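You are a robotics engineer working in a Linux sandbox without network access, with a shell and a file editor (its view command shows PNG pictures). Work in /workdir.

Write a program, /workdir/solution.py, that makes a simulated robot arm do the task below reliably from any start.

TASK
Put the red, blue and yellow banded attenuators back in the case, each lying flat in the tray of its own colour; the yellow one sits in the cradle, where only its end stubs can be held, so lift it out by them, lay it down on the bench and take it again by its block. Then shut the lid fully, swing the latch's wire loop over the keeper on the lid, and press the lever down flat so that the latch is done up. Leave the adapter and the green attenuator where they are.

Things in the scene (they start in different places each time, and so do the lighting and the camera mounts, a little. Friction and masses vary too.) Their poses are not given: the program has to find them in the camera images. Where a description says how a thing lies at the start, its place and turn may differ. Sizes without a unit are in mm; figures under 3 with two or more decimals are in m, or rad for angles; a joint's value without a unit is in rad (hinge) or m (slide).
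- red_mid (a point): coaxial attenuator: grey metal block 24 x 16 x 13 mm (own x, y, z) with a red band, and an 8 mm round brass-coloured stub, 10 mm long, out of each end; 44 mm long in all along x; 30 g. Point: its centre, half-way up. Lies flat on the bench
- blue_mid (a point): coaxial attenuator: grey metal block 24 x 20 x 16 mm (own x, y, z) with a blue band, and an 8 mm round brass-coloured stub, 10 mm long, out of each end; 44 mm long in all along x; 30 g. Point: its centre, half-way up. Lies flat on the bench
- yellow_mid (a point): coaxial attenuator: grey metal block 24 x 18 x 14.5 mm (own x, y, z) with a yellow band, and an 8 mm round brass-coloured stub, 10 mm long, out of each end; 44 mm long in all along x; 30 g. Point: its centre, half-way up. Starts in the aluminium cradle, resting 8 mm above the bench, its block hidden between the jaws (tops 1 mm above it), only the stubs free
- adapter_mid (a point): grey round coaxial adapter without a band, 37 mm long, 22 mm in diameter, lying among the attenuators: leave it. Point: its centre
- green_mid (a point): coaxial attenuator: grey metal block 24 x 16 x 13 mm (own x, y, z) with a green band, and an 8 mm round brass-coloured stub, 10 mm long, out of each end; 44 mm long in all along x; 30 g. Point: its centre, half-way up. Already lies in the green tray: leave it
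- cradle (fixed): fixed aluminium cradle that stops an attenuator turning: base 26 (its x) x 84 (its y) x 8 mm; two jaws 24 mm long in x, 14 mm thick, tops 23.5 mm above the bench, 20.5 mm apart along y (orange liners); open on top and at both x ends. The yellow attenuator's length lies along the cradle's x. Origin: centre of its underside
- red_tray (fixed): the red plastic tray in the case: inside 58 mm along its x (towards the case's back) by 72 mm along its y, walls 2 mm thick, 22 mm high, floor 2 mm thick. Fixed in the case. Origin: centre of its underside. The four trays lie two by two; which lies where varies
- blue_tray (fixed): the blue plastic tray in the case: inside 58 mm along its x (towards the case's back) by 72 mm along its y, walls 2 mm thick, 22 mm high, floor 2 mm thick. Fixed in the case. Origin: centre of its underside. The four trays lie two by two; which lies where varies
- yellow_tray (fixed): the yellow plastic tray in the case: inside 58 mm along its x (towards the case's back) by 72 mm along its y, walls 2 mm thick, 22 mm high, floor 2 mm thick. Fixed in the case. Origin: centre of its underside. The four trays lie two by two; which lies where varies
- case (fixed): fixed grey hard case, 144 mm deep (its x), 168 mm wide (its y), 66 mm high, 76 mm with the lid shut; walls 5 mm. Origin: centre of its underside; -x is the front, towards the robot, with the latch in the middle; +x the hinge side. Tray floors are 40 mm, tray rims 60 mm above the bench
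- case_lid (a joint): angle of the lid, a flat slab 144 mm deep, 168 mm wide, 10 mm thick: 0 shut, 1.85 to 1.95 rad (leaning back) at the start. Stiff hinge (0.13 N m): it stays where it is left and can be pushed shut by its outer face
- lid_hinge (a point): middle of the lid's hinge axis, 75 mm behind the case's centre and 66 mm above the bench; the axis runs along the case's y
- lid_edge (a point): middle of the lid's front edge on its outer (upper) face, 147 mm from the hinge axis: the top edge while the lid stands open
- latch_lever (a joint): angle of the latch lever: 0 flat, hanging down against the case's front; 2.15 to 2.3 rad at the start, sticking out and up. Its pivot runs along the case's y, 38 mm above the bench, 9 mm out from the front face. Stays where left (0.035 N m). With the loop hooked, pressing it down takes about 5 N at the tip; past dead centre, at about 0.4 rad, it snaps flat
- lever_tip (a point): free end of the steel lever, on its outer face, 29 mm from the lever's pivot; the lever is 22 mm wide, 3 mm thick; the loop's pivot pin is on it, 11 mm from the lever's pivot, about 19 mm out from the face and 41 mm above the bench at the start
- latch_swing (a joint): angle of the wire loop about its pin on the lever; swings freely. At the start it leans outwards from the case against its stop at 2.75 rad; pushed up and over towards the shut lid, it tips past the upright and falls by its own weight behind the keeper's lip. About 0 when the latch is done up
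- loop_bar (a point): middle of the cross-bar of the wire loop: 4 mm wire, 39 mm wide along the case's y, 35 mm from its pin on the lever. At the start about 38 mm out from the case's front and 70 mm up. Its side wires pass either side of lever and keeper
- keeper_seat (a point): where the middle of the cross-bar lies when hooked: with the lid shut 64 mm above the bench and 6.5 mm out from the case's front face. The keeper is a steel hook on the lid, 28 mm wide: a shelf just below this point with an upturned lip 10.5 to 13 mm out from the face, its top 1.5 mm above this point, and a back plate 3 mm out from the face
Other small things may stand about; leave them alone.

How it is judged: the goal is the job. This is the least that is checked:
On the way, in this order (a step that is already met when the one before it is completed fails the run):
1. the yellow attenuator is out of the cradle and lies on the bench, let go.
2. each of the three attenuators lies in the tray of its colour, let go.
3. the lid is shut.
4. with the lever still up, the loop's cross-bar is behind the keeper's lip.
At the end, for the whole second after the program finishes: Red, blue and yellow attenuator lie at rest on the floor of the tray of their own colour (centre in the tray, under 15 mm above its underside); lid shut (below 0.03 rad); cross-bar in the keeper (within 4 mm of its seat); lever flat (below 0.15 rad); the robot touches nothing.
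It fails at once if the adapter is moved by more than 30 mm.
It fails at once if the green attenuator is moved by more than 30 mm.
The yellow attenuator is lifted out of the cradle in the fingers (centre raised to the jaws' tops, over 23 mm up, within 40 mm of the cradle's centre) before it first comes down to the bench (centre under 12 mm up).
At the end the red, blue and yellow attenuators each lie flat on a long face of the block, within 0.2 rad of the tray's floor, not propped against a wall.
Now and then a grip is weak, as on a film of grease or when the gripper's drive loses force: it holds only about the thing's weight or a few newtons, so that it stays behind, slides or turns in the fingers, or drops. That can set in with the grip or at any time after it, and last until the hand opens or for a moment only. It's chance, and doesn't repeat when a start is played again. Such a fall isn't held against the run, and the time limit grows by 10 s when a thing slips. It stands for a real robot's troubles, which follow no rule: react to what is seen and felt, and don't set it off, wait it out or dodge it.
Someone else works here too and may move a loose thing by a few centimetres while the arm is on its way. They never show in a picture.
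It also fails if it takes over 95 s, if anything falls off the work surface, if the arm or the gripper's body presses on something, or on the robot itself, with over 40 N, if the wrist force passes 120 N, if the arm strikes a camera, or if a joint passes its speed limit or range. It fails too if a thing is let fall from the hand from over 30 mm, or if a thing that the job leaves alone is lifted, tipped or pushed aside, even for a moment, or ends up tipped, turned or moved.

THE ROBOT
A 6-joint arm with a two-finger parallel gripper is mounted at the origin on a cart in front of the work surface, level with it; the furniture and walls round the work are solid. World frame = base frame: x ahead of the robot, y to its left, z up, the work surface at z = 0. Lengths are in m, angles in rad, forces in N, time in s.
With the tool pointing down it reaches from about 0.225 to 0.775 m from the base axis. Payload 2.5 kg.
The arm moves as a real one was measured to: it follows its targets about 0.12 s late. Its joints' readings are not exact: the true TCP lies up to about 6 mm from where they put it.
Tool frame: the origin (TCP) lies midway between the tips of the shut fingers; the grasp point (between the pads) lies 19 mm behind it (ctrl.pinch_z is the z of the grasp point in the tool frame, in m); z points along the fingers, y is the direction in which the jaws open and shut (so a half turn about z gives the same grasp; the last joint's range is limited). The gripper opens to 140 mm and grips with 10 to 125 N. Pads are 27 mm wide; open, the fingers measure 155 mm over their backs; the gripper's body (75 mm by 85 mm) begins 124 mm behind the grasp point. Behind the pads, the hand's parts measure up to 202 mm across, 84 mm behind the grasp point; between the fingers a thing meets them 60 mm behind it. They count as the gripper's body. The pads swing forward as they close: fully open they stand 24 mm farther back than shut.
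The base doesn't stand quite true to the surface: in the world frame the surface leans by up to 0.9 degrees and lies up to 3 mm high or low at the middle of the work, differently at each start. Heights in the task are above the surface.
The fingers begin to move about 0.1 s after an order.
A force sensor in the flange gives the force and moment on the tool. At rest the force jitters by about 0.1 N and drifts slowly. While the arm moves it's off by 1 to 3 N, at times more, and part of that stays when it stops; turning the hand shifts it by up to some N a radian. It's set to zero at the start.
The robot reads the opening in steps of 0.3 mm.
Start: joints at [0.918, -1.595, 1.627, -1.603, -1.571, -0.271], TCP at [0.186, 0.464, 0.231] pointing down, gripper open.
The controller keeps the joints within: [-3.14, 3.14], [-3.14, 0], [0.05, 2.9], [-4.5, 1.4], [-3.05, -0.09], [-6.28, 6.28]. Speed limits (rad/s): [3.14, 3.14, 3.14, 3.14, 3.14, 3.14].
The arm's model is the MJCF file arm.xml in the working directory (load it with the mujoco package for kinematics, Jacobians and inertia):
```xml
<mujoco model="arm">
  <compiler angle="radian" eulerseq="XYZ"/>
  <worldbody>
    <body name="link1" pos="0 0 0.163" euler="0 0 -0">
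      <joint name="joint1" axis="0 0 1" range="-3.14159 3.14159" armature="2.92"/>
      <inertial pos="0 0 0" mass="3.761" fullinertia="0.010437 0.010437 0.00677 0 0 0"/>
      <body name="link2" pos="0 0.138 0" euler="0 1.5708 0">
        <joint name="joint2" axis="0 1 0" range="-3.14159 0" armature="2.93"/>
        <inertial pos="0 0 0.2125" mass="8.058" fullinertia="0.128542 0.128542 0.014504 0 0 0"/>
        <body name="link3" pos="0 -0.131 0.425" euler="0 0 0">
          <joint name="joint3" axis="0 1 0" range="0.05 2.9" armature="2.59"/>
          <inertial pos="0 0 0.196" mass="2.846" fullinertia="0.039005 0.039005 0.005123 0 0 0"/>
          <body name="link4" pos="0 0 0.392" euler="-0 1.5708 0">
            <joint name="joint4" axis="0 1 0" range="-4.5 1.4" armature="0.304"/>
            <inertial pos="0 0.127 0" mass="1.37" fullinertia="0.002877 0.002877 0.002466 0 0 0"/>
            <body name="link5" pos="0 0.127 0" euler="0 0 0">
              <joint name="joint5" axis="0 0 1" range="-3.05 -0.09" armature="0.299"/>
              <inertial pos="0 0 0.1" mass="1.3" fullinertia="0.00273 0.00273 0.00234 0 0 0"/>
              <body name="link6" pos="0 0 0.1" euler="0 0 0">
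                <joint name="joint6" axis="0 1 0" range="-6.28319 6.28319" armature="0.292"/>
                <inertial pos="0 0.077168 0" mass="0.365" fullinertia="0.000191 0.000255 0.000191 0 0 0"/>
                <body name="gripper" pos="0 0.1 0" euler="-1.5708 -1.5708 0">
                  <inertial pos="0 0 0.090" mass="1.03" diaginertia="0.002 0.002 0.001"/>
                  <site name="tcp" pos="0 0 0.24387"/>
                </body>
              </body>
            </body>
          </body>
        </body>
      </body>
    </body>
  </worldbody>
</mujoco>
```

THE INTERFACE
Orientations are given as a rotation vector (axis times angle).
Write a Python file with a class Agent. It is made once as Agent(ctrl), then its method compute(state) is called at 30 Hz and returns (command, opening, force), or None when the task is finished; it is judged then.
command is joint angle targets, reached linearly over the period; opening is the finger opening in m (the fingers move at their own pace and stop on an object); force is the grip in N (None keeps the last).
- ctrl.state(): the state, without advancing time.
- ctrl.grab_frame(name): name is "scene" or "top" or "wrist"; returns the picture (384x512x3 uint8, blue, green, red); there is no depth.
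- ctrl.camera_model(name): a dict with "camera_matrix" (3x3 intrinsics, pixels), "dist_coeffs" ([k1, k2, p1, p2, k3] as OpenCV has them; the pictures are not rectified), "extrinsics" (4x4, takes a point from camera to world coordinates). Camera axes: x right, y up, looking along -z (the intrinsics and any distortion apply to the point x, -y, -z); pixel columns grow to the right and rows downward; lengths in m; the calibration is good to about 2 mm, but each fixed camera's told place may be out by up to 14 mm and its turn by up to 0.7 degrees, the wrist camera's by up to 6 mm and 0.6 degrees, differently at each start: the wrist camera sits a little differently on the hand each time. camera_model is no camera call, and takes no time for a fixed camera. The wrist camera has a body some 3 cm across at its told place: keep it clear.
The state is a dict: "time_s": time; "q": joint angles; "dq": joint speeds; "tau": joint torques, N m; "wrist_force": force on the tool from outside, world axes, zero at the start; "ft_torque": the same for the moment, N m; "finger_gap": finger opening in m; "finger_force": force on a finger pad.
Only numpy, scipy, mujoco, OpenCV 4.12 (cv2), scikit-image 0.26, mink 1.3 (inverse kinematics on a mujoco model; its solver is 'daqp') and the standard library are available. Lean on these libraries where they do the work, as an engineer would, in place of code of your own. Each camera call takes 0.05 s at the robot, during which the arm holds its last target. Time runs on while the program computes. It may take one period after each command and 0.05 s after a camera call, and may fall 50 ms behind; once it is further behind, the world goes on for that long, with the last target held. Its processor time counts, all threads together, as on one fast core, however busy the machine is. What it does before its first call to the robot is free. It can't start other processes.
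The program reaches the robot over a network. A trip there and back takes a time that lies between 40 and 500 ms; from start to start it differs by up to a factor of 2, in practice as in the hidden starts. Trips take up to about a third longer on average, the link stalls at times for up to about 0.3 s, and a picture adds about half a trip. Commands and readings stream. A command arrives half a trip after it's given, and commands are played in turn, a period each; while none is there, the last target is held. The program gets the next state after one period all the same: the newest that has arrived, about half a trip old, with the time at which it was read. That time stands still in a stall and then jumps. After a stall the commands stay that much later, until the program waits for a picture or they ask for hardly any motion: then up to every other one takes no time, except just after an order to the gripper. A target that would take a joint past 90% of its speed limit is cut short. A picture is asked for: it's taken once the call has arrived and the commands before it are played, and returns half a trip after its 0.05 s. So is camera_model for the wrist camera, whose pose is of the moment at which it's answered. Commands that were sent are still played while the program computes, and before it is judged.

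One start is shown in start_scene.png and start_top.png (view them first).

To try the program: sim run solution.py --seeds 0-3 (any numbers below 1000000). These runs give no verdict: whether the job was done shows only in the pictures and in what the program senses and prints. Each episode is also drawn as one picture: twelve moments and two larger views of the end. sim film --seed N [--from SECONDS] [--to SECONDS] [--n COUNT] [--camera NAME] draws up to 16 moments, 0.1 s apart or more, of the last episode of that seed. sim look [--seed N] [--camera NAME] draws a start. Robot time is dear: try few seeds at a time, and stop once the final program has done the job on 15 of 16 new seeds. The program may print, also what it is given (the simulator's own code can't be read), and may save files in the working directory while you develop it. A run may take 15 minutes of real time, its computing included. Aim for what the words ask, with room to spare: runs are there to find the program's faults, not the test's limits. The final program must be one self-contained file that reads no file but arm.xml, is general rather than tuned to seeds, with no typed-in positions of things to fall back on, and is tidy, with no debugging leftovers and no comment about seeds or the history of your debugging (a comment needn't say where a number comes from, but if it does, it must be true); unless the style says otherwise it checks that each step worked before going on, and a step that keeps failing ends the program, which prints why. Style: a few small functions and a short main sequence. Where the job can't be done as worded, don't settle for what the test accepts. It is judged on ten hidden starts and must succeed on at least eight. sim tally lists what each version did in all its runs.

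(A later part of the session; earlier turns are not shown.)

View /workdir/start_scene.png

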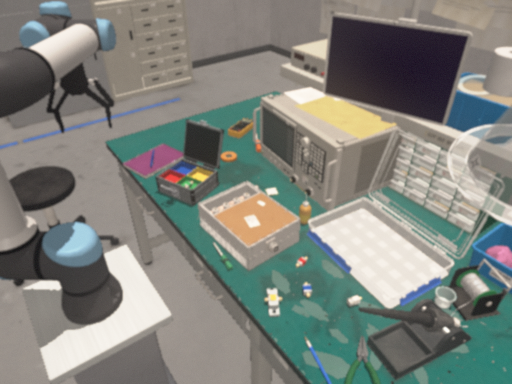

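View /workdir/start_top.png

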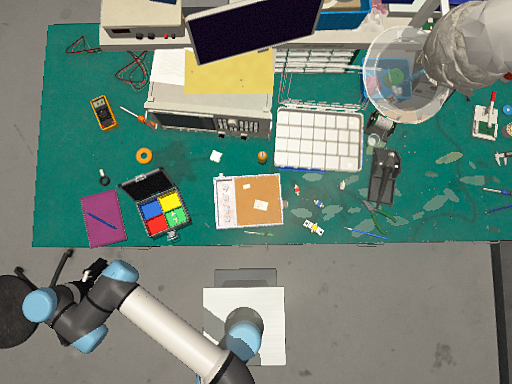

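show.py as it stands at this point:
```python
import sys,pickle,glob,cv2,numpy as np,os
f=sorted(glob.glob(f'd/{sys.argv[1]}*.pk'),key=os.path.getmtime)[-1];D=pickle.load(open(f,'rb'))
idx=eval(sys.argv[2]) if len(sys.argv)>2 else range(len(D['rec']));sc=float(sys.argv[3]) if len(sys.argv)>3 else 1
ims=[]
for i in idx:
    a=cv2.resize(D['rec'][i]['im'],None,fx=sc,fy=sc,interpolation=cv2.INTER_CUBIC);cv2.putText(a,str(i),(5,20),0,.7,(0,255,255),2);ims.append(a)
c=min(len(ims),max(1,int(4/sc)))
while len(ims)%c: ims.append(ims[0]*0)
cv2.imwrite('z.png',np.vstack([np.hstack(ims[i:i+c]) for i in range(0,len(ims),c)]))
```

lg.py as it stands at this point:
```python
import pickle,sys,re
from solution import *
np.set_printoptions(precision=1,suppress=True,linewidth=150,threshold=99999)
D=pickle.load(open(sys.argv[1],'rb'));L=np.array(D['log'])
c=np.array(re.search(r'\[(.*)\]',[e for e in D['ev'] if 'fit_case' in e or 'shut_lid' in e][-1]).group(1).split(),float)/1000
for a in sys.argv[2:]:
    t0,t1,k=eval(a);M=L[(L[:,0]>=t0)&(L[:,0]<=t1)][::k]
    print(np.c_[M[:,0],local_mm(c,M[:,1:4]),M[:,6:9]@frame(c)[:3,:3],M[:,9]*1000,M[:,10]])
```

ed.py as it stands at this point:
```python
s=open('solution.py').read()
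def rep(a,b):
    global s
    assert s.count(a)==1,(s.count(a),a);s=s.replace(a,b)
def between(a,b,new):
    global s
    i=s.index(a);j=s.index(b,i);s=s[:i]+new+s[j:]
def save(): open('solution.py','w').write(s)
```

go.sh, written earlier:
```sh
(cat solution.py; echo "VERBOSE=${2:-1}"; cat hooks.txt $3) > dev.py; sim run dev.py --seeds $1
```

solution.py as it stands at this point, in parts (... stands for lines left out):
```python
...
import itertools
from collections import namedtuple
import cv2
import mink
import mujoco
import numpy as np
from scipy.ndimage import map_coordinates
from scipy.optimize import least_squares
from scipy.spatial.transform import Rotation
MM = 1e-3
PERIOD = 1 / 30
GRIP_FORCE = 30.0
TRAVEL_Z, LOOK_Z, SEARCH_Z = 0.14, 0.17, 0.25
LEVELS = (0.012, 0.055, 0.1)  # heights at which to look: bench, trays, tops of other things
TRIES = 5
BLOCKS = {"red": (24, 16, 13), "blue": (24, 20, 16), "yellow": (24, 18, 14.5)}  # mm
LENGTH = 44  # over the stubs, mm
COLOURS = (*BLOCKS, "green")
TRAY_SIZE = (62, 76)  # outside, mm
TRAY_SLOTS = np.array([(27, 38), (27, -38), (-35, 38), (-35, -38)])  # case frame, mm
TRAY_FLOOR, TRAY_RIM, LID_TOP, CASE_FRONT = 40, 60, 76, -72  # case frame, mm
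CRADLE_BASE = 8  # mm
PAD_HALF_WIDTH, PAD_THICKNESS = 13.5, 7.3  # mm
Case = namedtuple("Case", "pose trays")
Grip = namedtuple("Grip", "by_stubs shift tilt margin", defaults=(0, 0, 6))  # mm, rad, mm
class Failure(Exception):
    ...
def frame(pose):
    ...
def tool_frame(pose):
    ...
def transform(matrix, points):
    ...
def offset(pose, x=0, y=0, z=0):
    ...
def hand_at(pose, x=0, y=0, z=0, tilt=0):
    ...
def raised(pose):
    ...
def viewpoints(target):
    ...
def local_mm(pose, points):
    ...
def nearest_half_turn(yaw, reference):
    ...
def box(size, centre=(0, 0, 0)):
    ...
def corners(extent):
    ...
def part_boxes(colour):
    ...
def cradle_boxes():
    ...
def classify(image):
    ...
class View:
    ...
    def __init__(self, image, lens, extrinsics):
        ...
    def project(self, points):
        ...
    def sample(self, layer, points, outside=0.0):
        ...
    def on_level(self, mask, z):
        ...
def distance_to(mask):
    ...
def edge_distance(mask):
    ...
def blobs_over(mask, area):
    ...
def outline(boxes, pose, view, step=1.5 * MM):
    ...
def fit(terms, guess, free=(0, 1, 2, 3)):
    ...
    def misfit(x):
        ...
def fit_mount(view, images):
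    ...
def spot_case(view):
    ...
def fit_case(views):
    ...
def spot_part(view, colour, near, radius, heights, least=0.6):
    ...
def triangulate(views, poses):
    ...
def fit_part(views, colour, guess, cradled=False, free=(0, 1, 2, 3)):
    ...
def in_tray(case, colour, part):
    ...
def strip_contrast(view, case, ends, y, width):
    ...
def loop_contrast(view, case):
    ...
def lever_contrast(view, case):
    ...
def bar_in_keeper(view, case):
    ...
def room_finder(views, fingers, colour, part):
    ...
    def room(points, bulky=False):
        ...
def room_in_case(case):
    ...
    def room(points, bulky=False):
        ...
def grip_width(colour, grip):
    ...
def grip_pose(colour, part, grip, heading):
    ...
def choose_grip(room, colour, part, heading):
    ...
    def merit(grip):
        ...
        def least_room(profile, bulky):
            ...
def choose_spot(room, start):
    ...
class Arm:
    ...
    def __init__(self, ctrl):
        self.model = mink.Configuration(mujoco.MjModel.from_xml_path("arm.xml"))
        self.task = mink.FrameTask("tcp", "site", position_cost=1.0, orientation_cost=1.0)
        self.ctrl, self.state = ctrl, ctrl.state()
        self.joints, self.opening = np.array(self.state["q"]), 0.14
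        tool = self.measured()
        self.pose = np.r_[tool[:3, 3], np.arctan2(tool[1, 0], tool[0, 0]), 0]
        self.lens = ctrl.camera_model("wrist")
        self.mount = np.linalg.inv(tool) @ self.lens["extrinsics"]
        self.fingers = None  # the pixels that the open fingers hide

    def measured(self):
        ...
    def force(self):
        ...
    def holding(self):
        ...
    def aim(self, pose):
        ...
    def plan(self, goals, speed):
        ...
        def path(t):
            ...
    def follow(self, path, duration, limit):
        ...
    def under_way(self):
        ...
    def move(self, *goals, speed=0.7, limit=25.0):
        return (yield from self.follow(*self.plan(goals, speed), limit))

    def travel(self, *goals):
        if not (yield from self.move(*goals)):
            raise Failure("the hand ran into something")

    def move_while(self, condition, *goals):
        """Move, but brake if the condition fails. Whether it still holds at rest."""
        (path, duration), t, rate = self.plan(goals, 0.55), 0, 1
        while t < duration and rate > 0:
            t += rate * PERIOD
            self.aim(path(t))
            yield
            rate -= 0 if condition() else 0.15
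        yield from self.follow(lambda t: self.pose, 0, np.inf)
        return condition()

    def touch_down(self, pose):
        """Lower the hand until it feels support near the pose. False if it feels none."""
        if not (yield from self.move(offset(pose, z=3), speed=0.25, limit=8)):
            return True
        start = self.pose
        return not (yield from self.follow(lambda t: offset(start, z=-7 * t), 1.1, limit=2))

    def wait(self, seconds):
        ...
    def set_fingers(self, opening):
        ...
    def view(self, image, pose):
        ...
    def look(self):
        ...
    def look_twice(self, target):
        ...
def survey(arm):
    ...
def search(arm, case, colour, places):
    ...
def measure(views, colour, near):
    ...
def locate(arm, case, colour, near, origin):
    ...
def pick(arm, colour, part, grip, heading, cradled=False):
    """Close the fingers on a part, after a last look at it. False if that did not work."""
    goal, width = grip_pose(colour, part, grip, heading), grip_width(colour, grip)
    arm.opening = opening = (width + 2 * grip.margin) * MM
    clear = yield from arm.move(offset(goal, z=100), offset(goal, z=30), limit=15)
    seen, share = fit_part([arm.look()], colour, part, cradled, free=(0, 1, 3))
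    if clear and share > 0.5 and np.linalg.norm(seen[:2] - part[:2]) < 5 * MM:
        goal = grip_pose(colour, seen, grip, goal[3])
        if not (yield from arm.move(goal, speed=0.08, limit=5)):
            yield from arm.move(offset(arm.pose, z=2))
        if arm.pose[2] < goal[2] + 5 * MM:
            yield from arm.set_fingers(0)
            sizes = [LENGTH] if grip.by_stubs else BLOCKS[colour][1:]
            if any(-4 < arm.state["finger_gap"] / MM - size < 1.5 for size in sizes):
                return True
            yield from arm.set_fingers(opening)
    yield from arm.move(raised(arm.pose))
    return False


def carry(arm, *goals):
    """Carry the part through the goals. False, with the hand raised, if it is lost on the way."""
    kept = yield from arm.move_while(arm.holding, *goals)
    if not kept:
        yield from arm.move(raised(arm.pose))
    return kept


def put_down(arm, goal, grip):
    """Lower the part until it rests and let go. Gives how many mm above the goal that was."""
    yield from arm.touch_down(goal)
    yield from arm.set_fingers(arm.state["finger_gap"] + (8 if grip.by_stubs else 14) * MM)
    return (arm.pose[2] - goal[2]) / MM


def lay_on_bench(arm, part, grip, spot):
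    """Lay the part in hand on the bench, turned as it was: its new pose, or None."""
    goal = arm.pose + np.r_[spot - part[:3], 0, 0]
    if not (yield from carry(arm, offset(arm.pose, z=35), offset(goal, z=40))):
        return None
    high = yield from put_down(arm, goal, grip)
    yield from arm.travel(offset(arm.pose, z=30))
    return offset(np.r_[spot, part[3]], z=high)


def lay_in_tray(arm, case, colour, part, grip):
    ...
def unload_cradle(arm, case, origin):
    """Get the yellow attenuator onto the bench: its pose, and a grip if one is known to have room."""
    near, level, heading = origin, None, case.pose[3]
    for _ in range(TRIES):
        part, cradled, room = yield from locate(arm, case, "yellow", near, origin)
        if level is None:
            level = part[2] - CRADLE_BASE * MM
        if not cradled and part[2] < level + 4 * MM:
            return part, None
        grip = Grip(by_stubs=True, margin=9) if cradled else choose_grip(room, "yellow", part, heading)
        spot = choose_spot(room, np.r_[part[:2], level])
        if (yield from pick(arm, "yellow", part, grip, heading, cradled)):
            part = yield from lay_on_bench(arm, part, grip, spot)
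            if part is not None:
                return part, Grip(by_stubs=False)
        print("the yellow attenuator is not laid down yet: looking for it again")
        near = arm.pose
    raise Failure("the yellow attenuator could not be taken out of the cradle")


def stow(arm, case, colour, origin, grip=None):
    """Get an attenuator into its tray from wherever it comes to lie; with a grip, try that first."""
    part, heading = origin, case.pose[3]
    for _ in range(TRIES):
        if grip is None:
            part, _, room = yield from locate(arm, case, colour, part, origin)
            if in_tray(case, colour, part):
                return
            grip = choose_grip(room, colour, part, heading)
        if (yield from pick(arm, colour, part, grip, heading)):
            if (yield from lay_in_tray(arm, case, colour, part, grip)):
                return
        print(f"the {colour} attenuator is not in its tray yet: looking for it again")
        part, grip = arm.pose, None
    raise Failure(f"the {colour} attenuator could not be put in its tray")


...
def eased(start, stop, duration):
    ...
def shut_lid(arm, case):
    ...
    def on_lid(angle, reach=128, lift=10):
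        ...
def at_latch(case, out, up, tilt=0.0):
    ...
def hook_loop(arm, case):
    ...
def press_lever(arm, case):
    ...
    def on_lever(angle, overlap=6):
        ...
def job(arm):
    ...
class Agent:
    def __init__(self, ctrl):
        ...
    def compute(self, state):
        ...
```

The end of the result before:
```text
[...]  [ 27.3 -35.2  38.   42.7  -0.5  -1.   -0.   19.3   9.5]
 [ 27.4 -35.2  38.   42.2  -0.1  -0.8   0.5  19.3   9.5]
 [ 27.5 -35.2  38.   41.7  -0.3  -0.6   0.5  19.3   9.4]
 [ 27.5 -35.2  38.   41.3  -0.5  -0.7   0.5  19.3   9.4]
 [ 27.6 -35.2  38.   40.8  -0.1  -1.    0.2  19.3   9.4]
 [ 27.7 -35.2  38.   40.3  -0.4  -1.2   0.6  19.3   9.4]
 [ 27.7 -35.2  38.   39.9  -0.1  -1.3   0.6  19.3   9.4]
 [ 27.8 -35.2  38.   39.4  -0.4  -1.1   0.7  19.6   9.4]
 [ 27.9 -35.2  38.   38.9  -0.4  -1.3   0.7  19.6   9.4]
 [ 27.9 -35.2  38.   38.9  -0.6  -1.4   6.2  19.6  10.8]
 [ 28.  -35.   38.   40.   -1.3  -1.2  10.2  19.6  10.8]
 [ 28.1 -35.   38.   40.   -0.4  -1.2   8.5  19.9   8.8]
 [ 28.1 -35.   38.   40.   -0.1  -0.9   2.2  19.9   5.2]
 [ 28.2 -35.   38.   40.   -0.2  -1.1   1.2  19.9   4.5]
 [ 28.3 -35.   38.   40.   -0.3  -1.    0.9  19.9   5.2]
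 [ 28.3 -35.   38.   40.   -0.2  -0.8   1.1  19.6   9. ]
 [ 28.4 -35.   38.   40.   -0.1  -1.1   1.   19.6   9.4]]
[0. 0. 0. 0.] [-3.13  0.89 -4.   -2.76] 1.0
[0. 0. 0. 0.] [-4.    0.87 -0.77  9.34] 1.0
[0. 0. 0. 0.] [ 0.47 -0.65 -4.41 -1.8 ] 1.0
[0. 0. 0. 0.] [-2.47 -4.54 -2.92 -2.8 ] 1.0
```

```bash
cd /workdir; mk(){ cat > $1 <<E
_B=Agent
class Agent(_B):
    drops=$2;n=0
    def compute(s,st):
        r=super().compute(st);p=s.arm.pose;g=st['finger_gap']*1000
        if r and s.drops and s.arm.opening==0 and st['finger_force']>5 and s.drops[0](p,g): s.drops.pop(0);s.n=6;s.g=g;print('DROP',st['time_s'],p*1000)
        if r and s.n>0: s.n-=1;return r[0],s.g/1000+.006,r[2]
        return r
E
}
mk inj1.txt "[lambda p,g:g<15 and p[1]>-.10, lambda p,g:g>35 and p[2]>.035]"
mk inj2.txt "[lambda p,g:g<15 and p[1]>.315, lambda p,g:17<g<22 and p[1]>-.33]"
sh go.sh 4 1 inj1.txt; python show.py r 'range(7,len(D["rec"])-4)' .5; cp z.png z2.png;  sh go.sh 5 1 inj2.txt;  python show.py r 'range(7,len(D["rec"]))' .5
```

View /workdir/z2.png

View /workdir/z.png

```text
seed 4: ran (86.24 s, 1.02 s of it while the program computed)
  peaks (forces smoothed over 0.04 s; joint_speed as a share of its limit): {'wrist_N': 22.29, 'joint_speed': 0.69}
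  printed:
      0.0 #0 spot_part [ 520.9 -364.    15.   872.7] 
      0.0 #0 spot_part [ 459.7 -421.9   15.  2792.5] 
      0.0 #0 spot_part [ 388.6 -246.5   15.     0. ] 
      3.3 #3 fit_mount [-1.1  0.3 -2.8] [0 0 0] 
      3.3 #3 fit_case [484.6 269.9   5.6 232.9] 
      6.3 #5 spot_part [ 536.8 -373.9   12.  1047.2] 
      6.3 #5 spot_part [ 535.9 -372.    12.   872.7] 
      6.3 #5 fit_part [ 534.8 -373.2   12.3 1009.2] 1.00 
      6.3 #5 choose_grip (False, 0, 0, 6) 
      7.8 #6 fit_part [ 535.4 -374.1   12.3  993.6] 0.98 
      9.5 #6 pick True gap=14.0
    DROP 10.8 [517.8 -92.8 140.  585.8   0. ]
     12.5 #6 carry False 
     12.5 #6 lay_in_tray False 
    the red attenuator is not in its tray yet: looking for it again
     14.4 #8 spot_part [ 452.9  189.4  100.  2618. ] 
     14.4 #8 spot_part [508.9 -24.  100.  698.1] 
     15.8 #9 spot_part [502.7 -42.2  55.  698.1] 
     15.8 #9 search [502.7 -42.2  55.  698.1] 
     18.0 #11 spot_part [504.7 -32.1  55.  698.1] 
     18.0 #11 spot_part [506.7 -21.7 100.  698.1] 
     18.0 #11 fit_part [509.3 -24.2 101.1 640.1] 0.98 
     18.0 #11 choose_grip (False, 0, 0, 3) 
     19.5 #12 fit_part [509.8 -24.5 101.1 640.6] 0.95 
     21.1 #12 pick True gap=14.0
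     22.8 #12 carry True 
     22.8 #13 fit_part [459.1 224.7 142.5 232.9] 0.82 
     24.9 #13 touch_down True dz=-1.1
     25.4 #13 put_down -1.06 
     26.2 #14 fit_part [458.8 225.   52.1 217.8] 0.99 
     26.2 #14 lay_in_tray True 
     26.2 #14 stow None 
     29.2 #16 spot_part [ 474.1 -430.1   12.  2792.5] 
     29.2 #16 spot_part [ 472.3 -428.4   12.  2792.5] 
     29.2 #16 fit_part [ 472.1 -431.8   16.3 2807.6] 1.00 
     29.2 #16 choose_grip (False, 0, 0, 4.5) 
     30.8 #17 fit_part [ 473.1 -433.1   16.3 2794.4] 0.98 
     32.3 #17 pick True gap=18.3
     35.6 #17 carry True 
     35.6 #18 fit_part [442.  298.8 144.  232.9] 0.85 
     38.3 #18 touch_down True dz=-3.9
     38.8 #18 put_down -3.86 
     39.7 #19 fit_part [440.7 298.8  53.6 223.9] 0.99 
     39.7 #19 lay_in_tray True 
     39.7 #19 stow None 
     42.6 #21 spot_part [ 399.3 -255.7   12.     0. ] 
     42.6 #21 spot_part [ 398.1 -252.5   12.     0. ] 
     42.6 #21 fit_part [ 399.7 -255.4   23.3   88.9] 0.99 
     42.6 #21 fit_part [ 399.3 -255.6   20.6   88.3] 1.00 
     42.6 #21 choose_spot [ 469.3 -265.6   12.6] 
     44.6 #22 fit_part [ 400.  -256.9   20.6   89.3] 1.00 
     46.5 #22 pick True gap=41.6
    DROP 46.725 [ 400.  -256.9   38.1 1660.1    0. ]
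     48.5 #22 carry False 
    the yellow attenuator is not laid down yet: looking for it again
     51.0 #24 spot_part [ 397.8 -257.    12.     0. ] 
     51.0 #24 spot_part [ 395.2 -252.7   12.   174.5] 
     51.0 #24 fit_part [ 400.7 -256.4   23.6   88.1] 0.96 
     51.0 #24 fit_part [ 399.1 -256.    20.6   87.3] 1.00 
     51.0 #24 choose_spot [ 474.1 -266.    12.6] 
     53.1 #25 fit_part [ 400.2 -257.1   20.6   90.6] 0.98 
     54.9 #25 pick True gap=41.6
     56.0 #25 carry True 
     57.7 #25 touch_down True dz=-0.1
     58.0 #25 put_down -0.07 
     60.6 #26 fit_part [ 475.  -267.3   12.5   98.6] 1.00 
     62.3 #26 pick True gap=16.2
     64.9 #26 carry True 
     64.9 #27 fit_part [501.9 313.5 143.3 232.9] 0.84 
     67.2 #27 touch_down True dz=-1.7
     67.6 #27 put_down -1.65 
     68.5 #28 fit_part [501.6 313.2  52.8 225. ] 0.99 
     68.5 #28 lay_in_tray True 
     68.5 #28 stow None 
     74.5 #28 touch_down True dz=0.1
     74.5 #28 shut_lid [484.6 269.9   5.7 232.9] 
     75.8 #29 loop_contrast 159.3979 
     79.5 #30 loop_contrast 4.085514 
     79.5 #30 hook_loop None 
     79.5 #31 lever_contrast 105.58865 
     84.8 #32 lever_contrast 6.823234 
     84.8 #32 bar_in_keeper True 
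     84.8 #32 press_lever None 
    done: attenuators in their trays, lid shut, latch done up
    d/r18925353.pk
seed 4 drawn, picture: /workdir/pics/film_8_4.png
1 run
seed 5: ran (66.93 s, 0.56 s of it while the program computed)
  peaks (forces smoothed over 0.04 s; joint_speed as a share of its limit): {'wrist_N': 20.72, 'joint_speed': 0.69}
  printed:
      0.0 #0 spot_part [ 572.1 -236.8   15.  1396.3] 
      0.0 #0 spot_part [ 515.8 -427.6   15.  1745.3] 
      0.0 #0 spot_part [ 377.9 -229.8   15.  2443.5] 
      3.4 #3 fit_mount [-4.4 -1.1 -0.8] [0 0 0] 
      3.4 #3 fit_case [477.9 358.6   7.5 316.1] 
      6.1 #5 spot_part [ 578.4 -239.1   12.  1396.3] 
      6.1 #5 spot_part [ 579.1 -241.2   12.  1396.3] 
      6.1 #5 fit_part [ 576.5 -241.2    5.4 1367.5] 1.00 
      6.1 #5 choose_grip (True, -6, 0, 6) 
      7.6 #6 fit_part [ 576.8 -241.7    5.4 1370.6] 1.00 
      9.4 #6 pick True gap=41.6
     12.2 #6 carry True 
     12.2 #7 fit_part [ 515.7  331.   145.  1886.9] 0.98 
     14.3 #7 touch_down True dz=-0.9
     14.6 #7 put_down -0.93 
     15.5 #8 fit_part [ 515.1  330.7   54.  1891.3] 1.00 
     15.5 #8 lay_in_tray True 
     15.5 #8 stow None 
     18.8 #10 spot_part [ 523.9 -432.4   12.  1570.8] 
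     18.8 #10 spot_part [ 523.8 -431.7   12.  1745.3] 
     18.8 #10 fit_part [ 521.3 -433.5    6.2 1691.2] 1.00 
     18.8 #10 choose_grip (False, 0, 0, 6) 
     20.8 #11 fit_part [ 521.2 -433.8    6.2 1670. ] 0.97 
     22.4 #11 pick True gap=18.3
     25.9 #11 carry True 
     25.9 #12 fit_part [456.7 311.5 144.  316.1] 0.84 
     28.0 #12 touch_down True dz=-0.2
     28.5 #12 put_down -0.23 
     29.3 #13 fit_part [456.1 311.5  55.5 307.4] 0.99 
     29.3 #13 lay_in_tray True 
     29.3 #13 stow None 
     32.1 #15 spot_part [ 381.4 -233.2   12.  2443.5] 
     32.1 #15 spot_part [ 380.2 -232.6   12.  2443.5] 
     32.1 #15 fit_part [ 379.9 -234.7   14.5 2476.9] 0.99 
     32.1 #15 fit_part [ 379.8 -234.6   13.9 2477.5] 1.00 
     32.1 #15 choose_spot [ 434.8 -274.6    5.9] 
     33.6 #16 fit_part [ 380.  -235.3   13.9 2480.3] 0.99 
     35.6 #16 pick True gap=41.6
     36.6 #16 carry True 
     38.4 #16 touch_down True dz=0.0
     38.8 #16 put_down 0.04 
     41.4 #17 fit_part [ 434.9 -275.8    5.9 2474.8] 1.00 
     43.0 #17 pick True gap=16.2
     45.9 #17 carry True 
     45.9 #18 fit_part [433.1 383.8 143.3 316.1] 0.86 
     47.8 #18 touch_down True dz=0.3
     48.3 #18 put_down 0.30 
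     49.1 #19 fit_part [432.2 383.5  54.8 308.5] 0.99 
     49.1 #19 lay_in_tray True 
     49.1 #19 stow None 
    DROP 55.1167 [440.4 346.4  83.3 316.1   0. ]
     55.3 #19 touch_down True dz=-0.2
     55.3 #19 shut_lid [477.9 358.6   7.3 316.1] 
     56.4 #20 loop_contrast 139.54794 
     60.1 #21 loop_contrast 2.1925006 
     60.1 #21 hook_loop None 
     60.1 #22 lever_contrast 157.46976 
     65.5 #23 lever_contrast 22.542053 
     65.5 #23 bar_in_keeper True 
     65.5 #23 press_lever None 
    done: attenuators in their trays, lid shut, latch done up
    d/r19067001.pk
seed 5 drawn, picture: /workdir/pics/film_9_5.png
1 run
```

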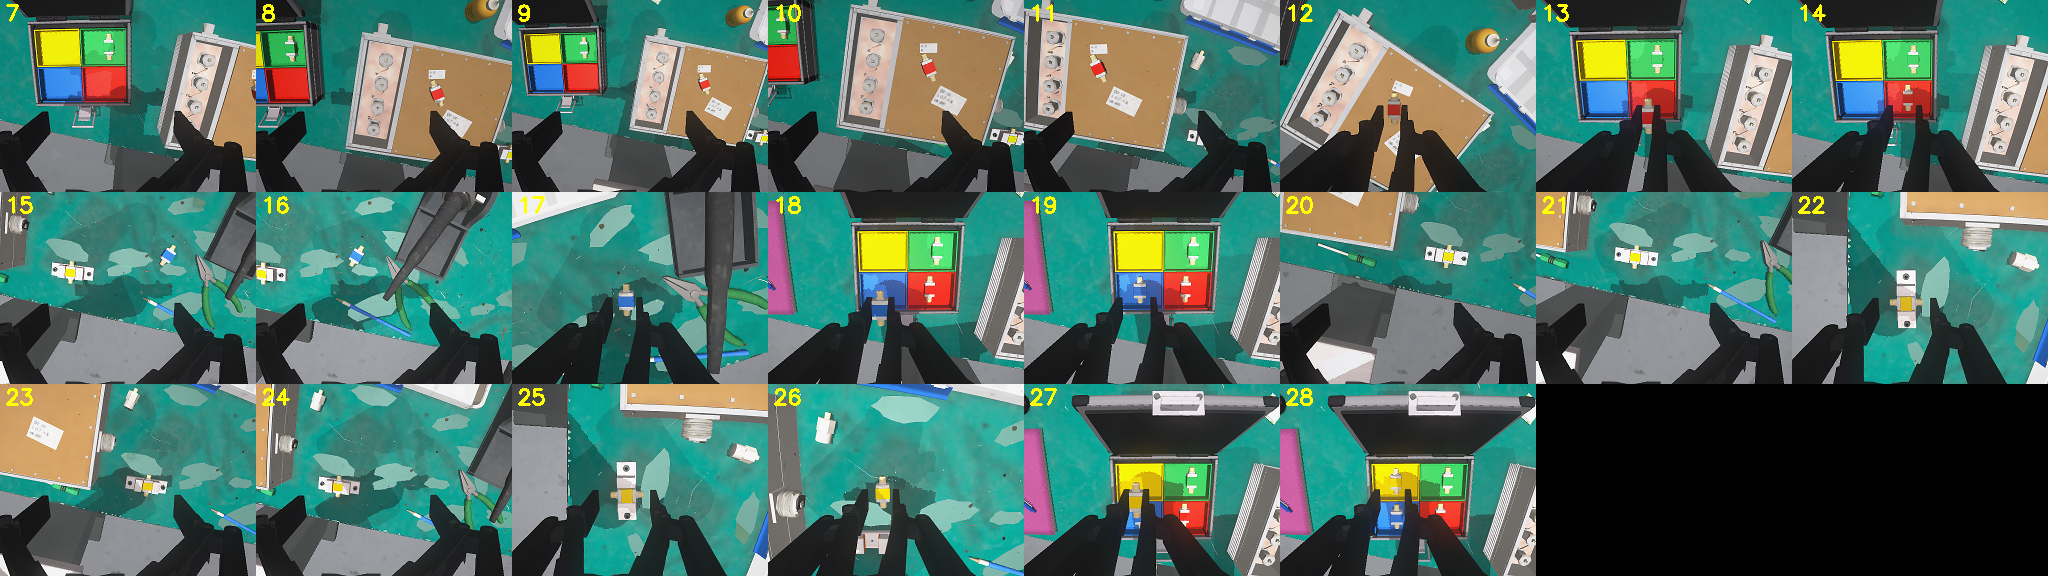

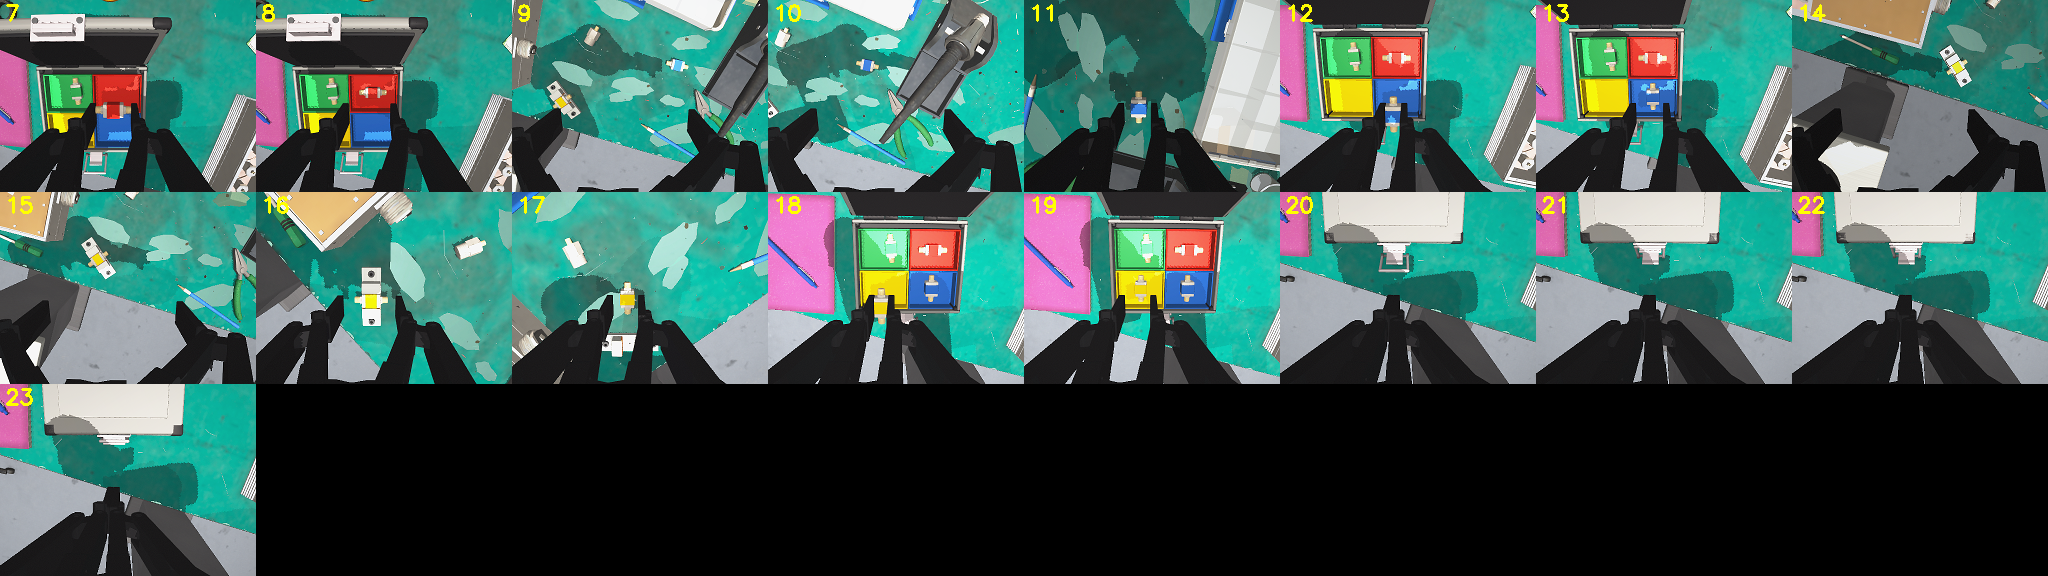

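```bash
cd /workdir; python lg.py d/r18925353.pk 29.5,33.2,4 36.9,38.2,4; python - <<'E'
from ed import *
between('    def move_while','    def touch_down','''    def carry(self, *goals):
        """Move with a part in hand. False, after braking and rising, if it is lost on the way."""
        (path, duration), t, rate = self.plan(goals, 0.55), 0, 1
        while t < duration and rate > 0:
            t += rate * PERIOD
            self.aim(path(t))
            yield
            if self.holding():
                self.last_held = self.measured()[:3, 3]
            else:
                rate -= 0.15
        yield from self.follow(lambda t: self.pose, 0, np.inf)
        if self.holding():
            return True
        yield from self.move(raised(self.pose))
        return False

''')
between('def carry(arm','def put_down','')
import ed
ed.s=ed.s.replace('carry(arm, ','arm.carry(')
rep('''open fingers hide
''','''open fingers hide
        self.last_held = None  # where a part was last in the fingers, or reached for
''')
rep('near = arm.pose\n','near = arm.last_held\n')
rep('part, grip = arm.pose, None','part, grip = arm.last_held, None')
rep('''    clear = yield from''','''    arm.last_held = part[:3]
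    clear = yield from''')
save()
E
sed -i 's/drops=.*;n=0/drops=[lambda p,g:g>10 and p[1]>.325,lambda p,g:g>17 and p[1]>-.27 and p[2]>.12];n=0/' inj2.txt; sh go.sh 7 1 inj2.txt;  python show.py r 'range(6,len(D["rec"]))' .5
```

View /workdir/z.png

```text
[[  29.5 -223.5 -712.1  163.9    0.3    2.2   -0.6  139.9    0. ]
 [  29.6 -217.  -707.9  156.4    0.2    2.4   -0.6  130.1    0. ]
 [  29.8 -202.1 -698.1  139.     0.7    0.9    1.5   96.7    0. ]
 [  29.9 -185.6 -687.3  119.9    0.3    2.4    0.4   63.6    0. ]
 [  30.  -175.7 -680.9  105.4    0.9    1.9    0.8   32.3    0. ]
 [  30.2 -174.2 -679.9   79.8    2.2    3.3    1.1   28.9    0. ]
 [  30.3 -174.2 -679.9   48.5    1.9    4.3    0.8   28.9    0. ]
 [  30.4 -174.2 -679.9   36.7    2.4    3.1   -1.4   28.9    0. ]
 [  30.6 -174.2 -679.9   36.6    1.7    3.4   -1.    28.9    0. ]
 [  30.7 -174.2 -679.9   36.6    1.8    3.4   -0.    28.9    0. ]
 [  31.  -174.1 -679.9   35.9    1.7    3.5    0.    28.9    0. ]
 [  31.1 -174.  -680.2   30.4    1.7    3.3    0.1   28.9    0. ]
 [  31.3 -173.8 -680.7   20.4    1.5    2.8    0.6   28.9    0. ]
 [  31.4 -173.6 -681.1   11.1    1.3    2.9    0.3   28.9    0. ]
 [  31.5 -173.5 -681.3    6.9    1.3    3.2    0.5   28.9    0. ]
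 [  31.7 -173.5 -681.3    6.6    1.     3.5    0.2   28.9    0. ]
 [  31.8 -173.5 -681.3    6.6    1.5    3.2   -0.2   28.9    0. ]
 [  31.9 -173.5 -681.3    6.6    1.3    3.     0.    28.4    0. ]
 [  32.1 -173.5 -681.3    6.6    1.3    3.1   -0.1   22.3    0. ]
 [  32.2 -173.5 -681.3    6.6    1.6    2.9    2.3   18.3   29.7]
 [  32.3 -173.5 -681.3    6.6    1.6    3.2    1.5   18.3   29.6]
 [  32.5 -173.5 -681.3   14.1    1.6    3.     0.2   19.6    8.1]
 [  32.6 -173.5 -681.3   47.4    1.5    3.1   -2.1   19.6    7.9]
 [  32.7 -173.5 -681.3   94.1    2.3    3.4   -1.    19.6    7.9]
 [  32.9 -173.  -679.8  127.1    0.5    3.2   -0.8   19.6    7.9]
 [  33.  -170.3 -670.3  134.3    1.     2.8    1.7   19.6    7.9]
 [  33.1 -163.9 -648.3  134.3    1.6    2.6    0.4   19.6    7.9]]
[[ 36.9 -35.3  38.   45.3   0.7   2.1  -0.1  19.6   7.9]
 [ 37.  -35.3  38.   44.3   0.9   2.5  -0.4  19.6   7.9]
 [ 37.2 -35.3  38.   43.4   0.6   2.2  -0.6  19.6   7.9]
 [ 37.3 -35.3  38.   42.5   0.3   2.4   0.9  19.6   8. ]
 [ 37.3 -35.3  38.   41.5   0.3   2.4   0.9  19.6   8. ]
 [ 37.6 -35.3  38.   40.6   0.9   2.3   0.6  19.6   7.9]
 [ 37.7 -35.3  38.   39.7   0.8   2.2   0.4  19.6   7.9]
 [ 37.8 -35.3  38.   39.2   0.6   2.1   0.7  19.6   7.9]
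 [ 38.  -35.3  38.   39.2   0.4   1.9   0.8  19.6   7.9]
 [ 38.1 -35.2  38.   40.    0.1   2.1   9.5  19.9   8.6]]
seed 7: stopped at 43.89 s: the force at the wrist passed 120 N (43.89 s, 1.25 s of it while the program computed)
  peaks (forces smoothed over 0.04 s; joint_speed as a share of its limit): {'wrist_N': 122.84, 'joint_speed': 0.71}
  printed:
      0.0 #0 spot_part [ 551.9 -245.8   15.  1919.9] 
      0.0 #0 spot_part [ 532.2 -362.6   15.  1221.7] 
      0.0 #0 spot_part [ 462.8 -316.7   15.     0. ] 
      3.5 #3 fit_mount [0.5 1.7 3.5] [0 0 0] 
      3.5 #3 fit_case [498.2 283.    7.7 292.4] 
      6.1 #5 spot_part [ 548.2 -247.3   12.  1919.9] 
      6.1 #5 spot_part [ 547.7 -248.1   12.  2094.4] 
      6.1 #5 fit_part [ 546.3 -249.1    8.2 2013.6] 1.00 
      6.1 #5 choose_grip (False, 0, 0, 6) 
      8.2 #6 fit_part [ 547.4 -249.2    8.2 2003.5] 0.99 
      9.9 #6 pick True gap=14.0
     13.2 #7 fit_part [453.8 309.8 142.5 292.4] 0.76 
     15.2 #7 touch_down True dz=0.2
     15.7 #7 put_down 0.22 
     16.6 #8 fit_part [452.6 308.9  54.2 281.4] 0.99 
     16.6 #8 lay_in_tray True 
     16.6 #8 stow None 
     19.8 #10 spot_part [ 527.2 -366.6   12.  1221.7] 
     19.8 #10 spot_part [ 527.6 -367.    12.  1047.2] 
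     19.8 #10 fit_part [ 525.3 -366.6    7.5 1132.6] 1.00 
     19.8 #10 choose_grip (False, 0, 0, 6) 
     21.5 #11 fit_part [ 526.3 -367.2    7.5 1118.7] 0.98 
     23.4 #11 pick True gap=18.3
    DROP 25.95 [513.2 326.1 140.  292.4   0. ]
    DROP 25.975 [513.1 327.  140.  292.4   0. ]
     26.4 #12 fit_part [523.1 334.6 144.  292.4] 0.19 
     27.5 #12 touch_down True dz=15.9
     28.0 #12 put_down 15.91 
     28.9 #13 fit_part [482.2 361.4  55.7 113.9] 0.70 
     28.9 #13 lay_in_tray False 
    the blue attenuator is not in its tray yet: looking for it again
     30.9 #15 spot_part [508.2 348.3  12.    0. ] 
     30.9 #15 spot_part [ 521.   382.2   12.  1047.2] 
     30.9 #15 fit_part [524.6 362.9  75.9 303.7] 0.81 
     30.9 #15 choose_grip (False, 0, 0, 6) 
     32.5 #16 fit_part [529.3 360.9  75.9 501.1] 0.64 
     33.4 #16 pick False gap=32.1
    the blue attenuator is not in its tray yet: looking for it again
     35.4 #18 spot_part [ 527.7  364.3   55.  1396.3] 
     35.4 #18 spot_part [500.5 358.6  12.    0. ] 
     35.4 #18 fit_part [525.2 365.8  65.9 167.7] 0.71 
     35.4 #18 choose_grip (False, 0, 0, 6) 
     37.0 #19 fit_part [525.6 365.4  65.9 182.6] 0.55 
     39.3 #19 pick False gap=32.1
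    the blue attenuator is not in its tray yet: looking for it again
     41.2 #21 spot_part [504.3 339.5  12.  174.5] 
     41.2 #21 spot_part [497.6 355.5  12.    0. ] 
     41.2 #21 fit_part [510.6 352.8  59.8   8.9] 0.91 
     41.2 #21 choose_grip (False, 0, 0, 6) 
     42.9 #22 fit_part [511.3 352.9  59.8 -21.9] 0.67 
seed 7 drawn, picture: /workdir/pics/film_10_7.png
1 run
```

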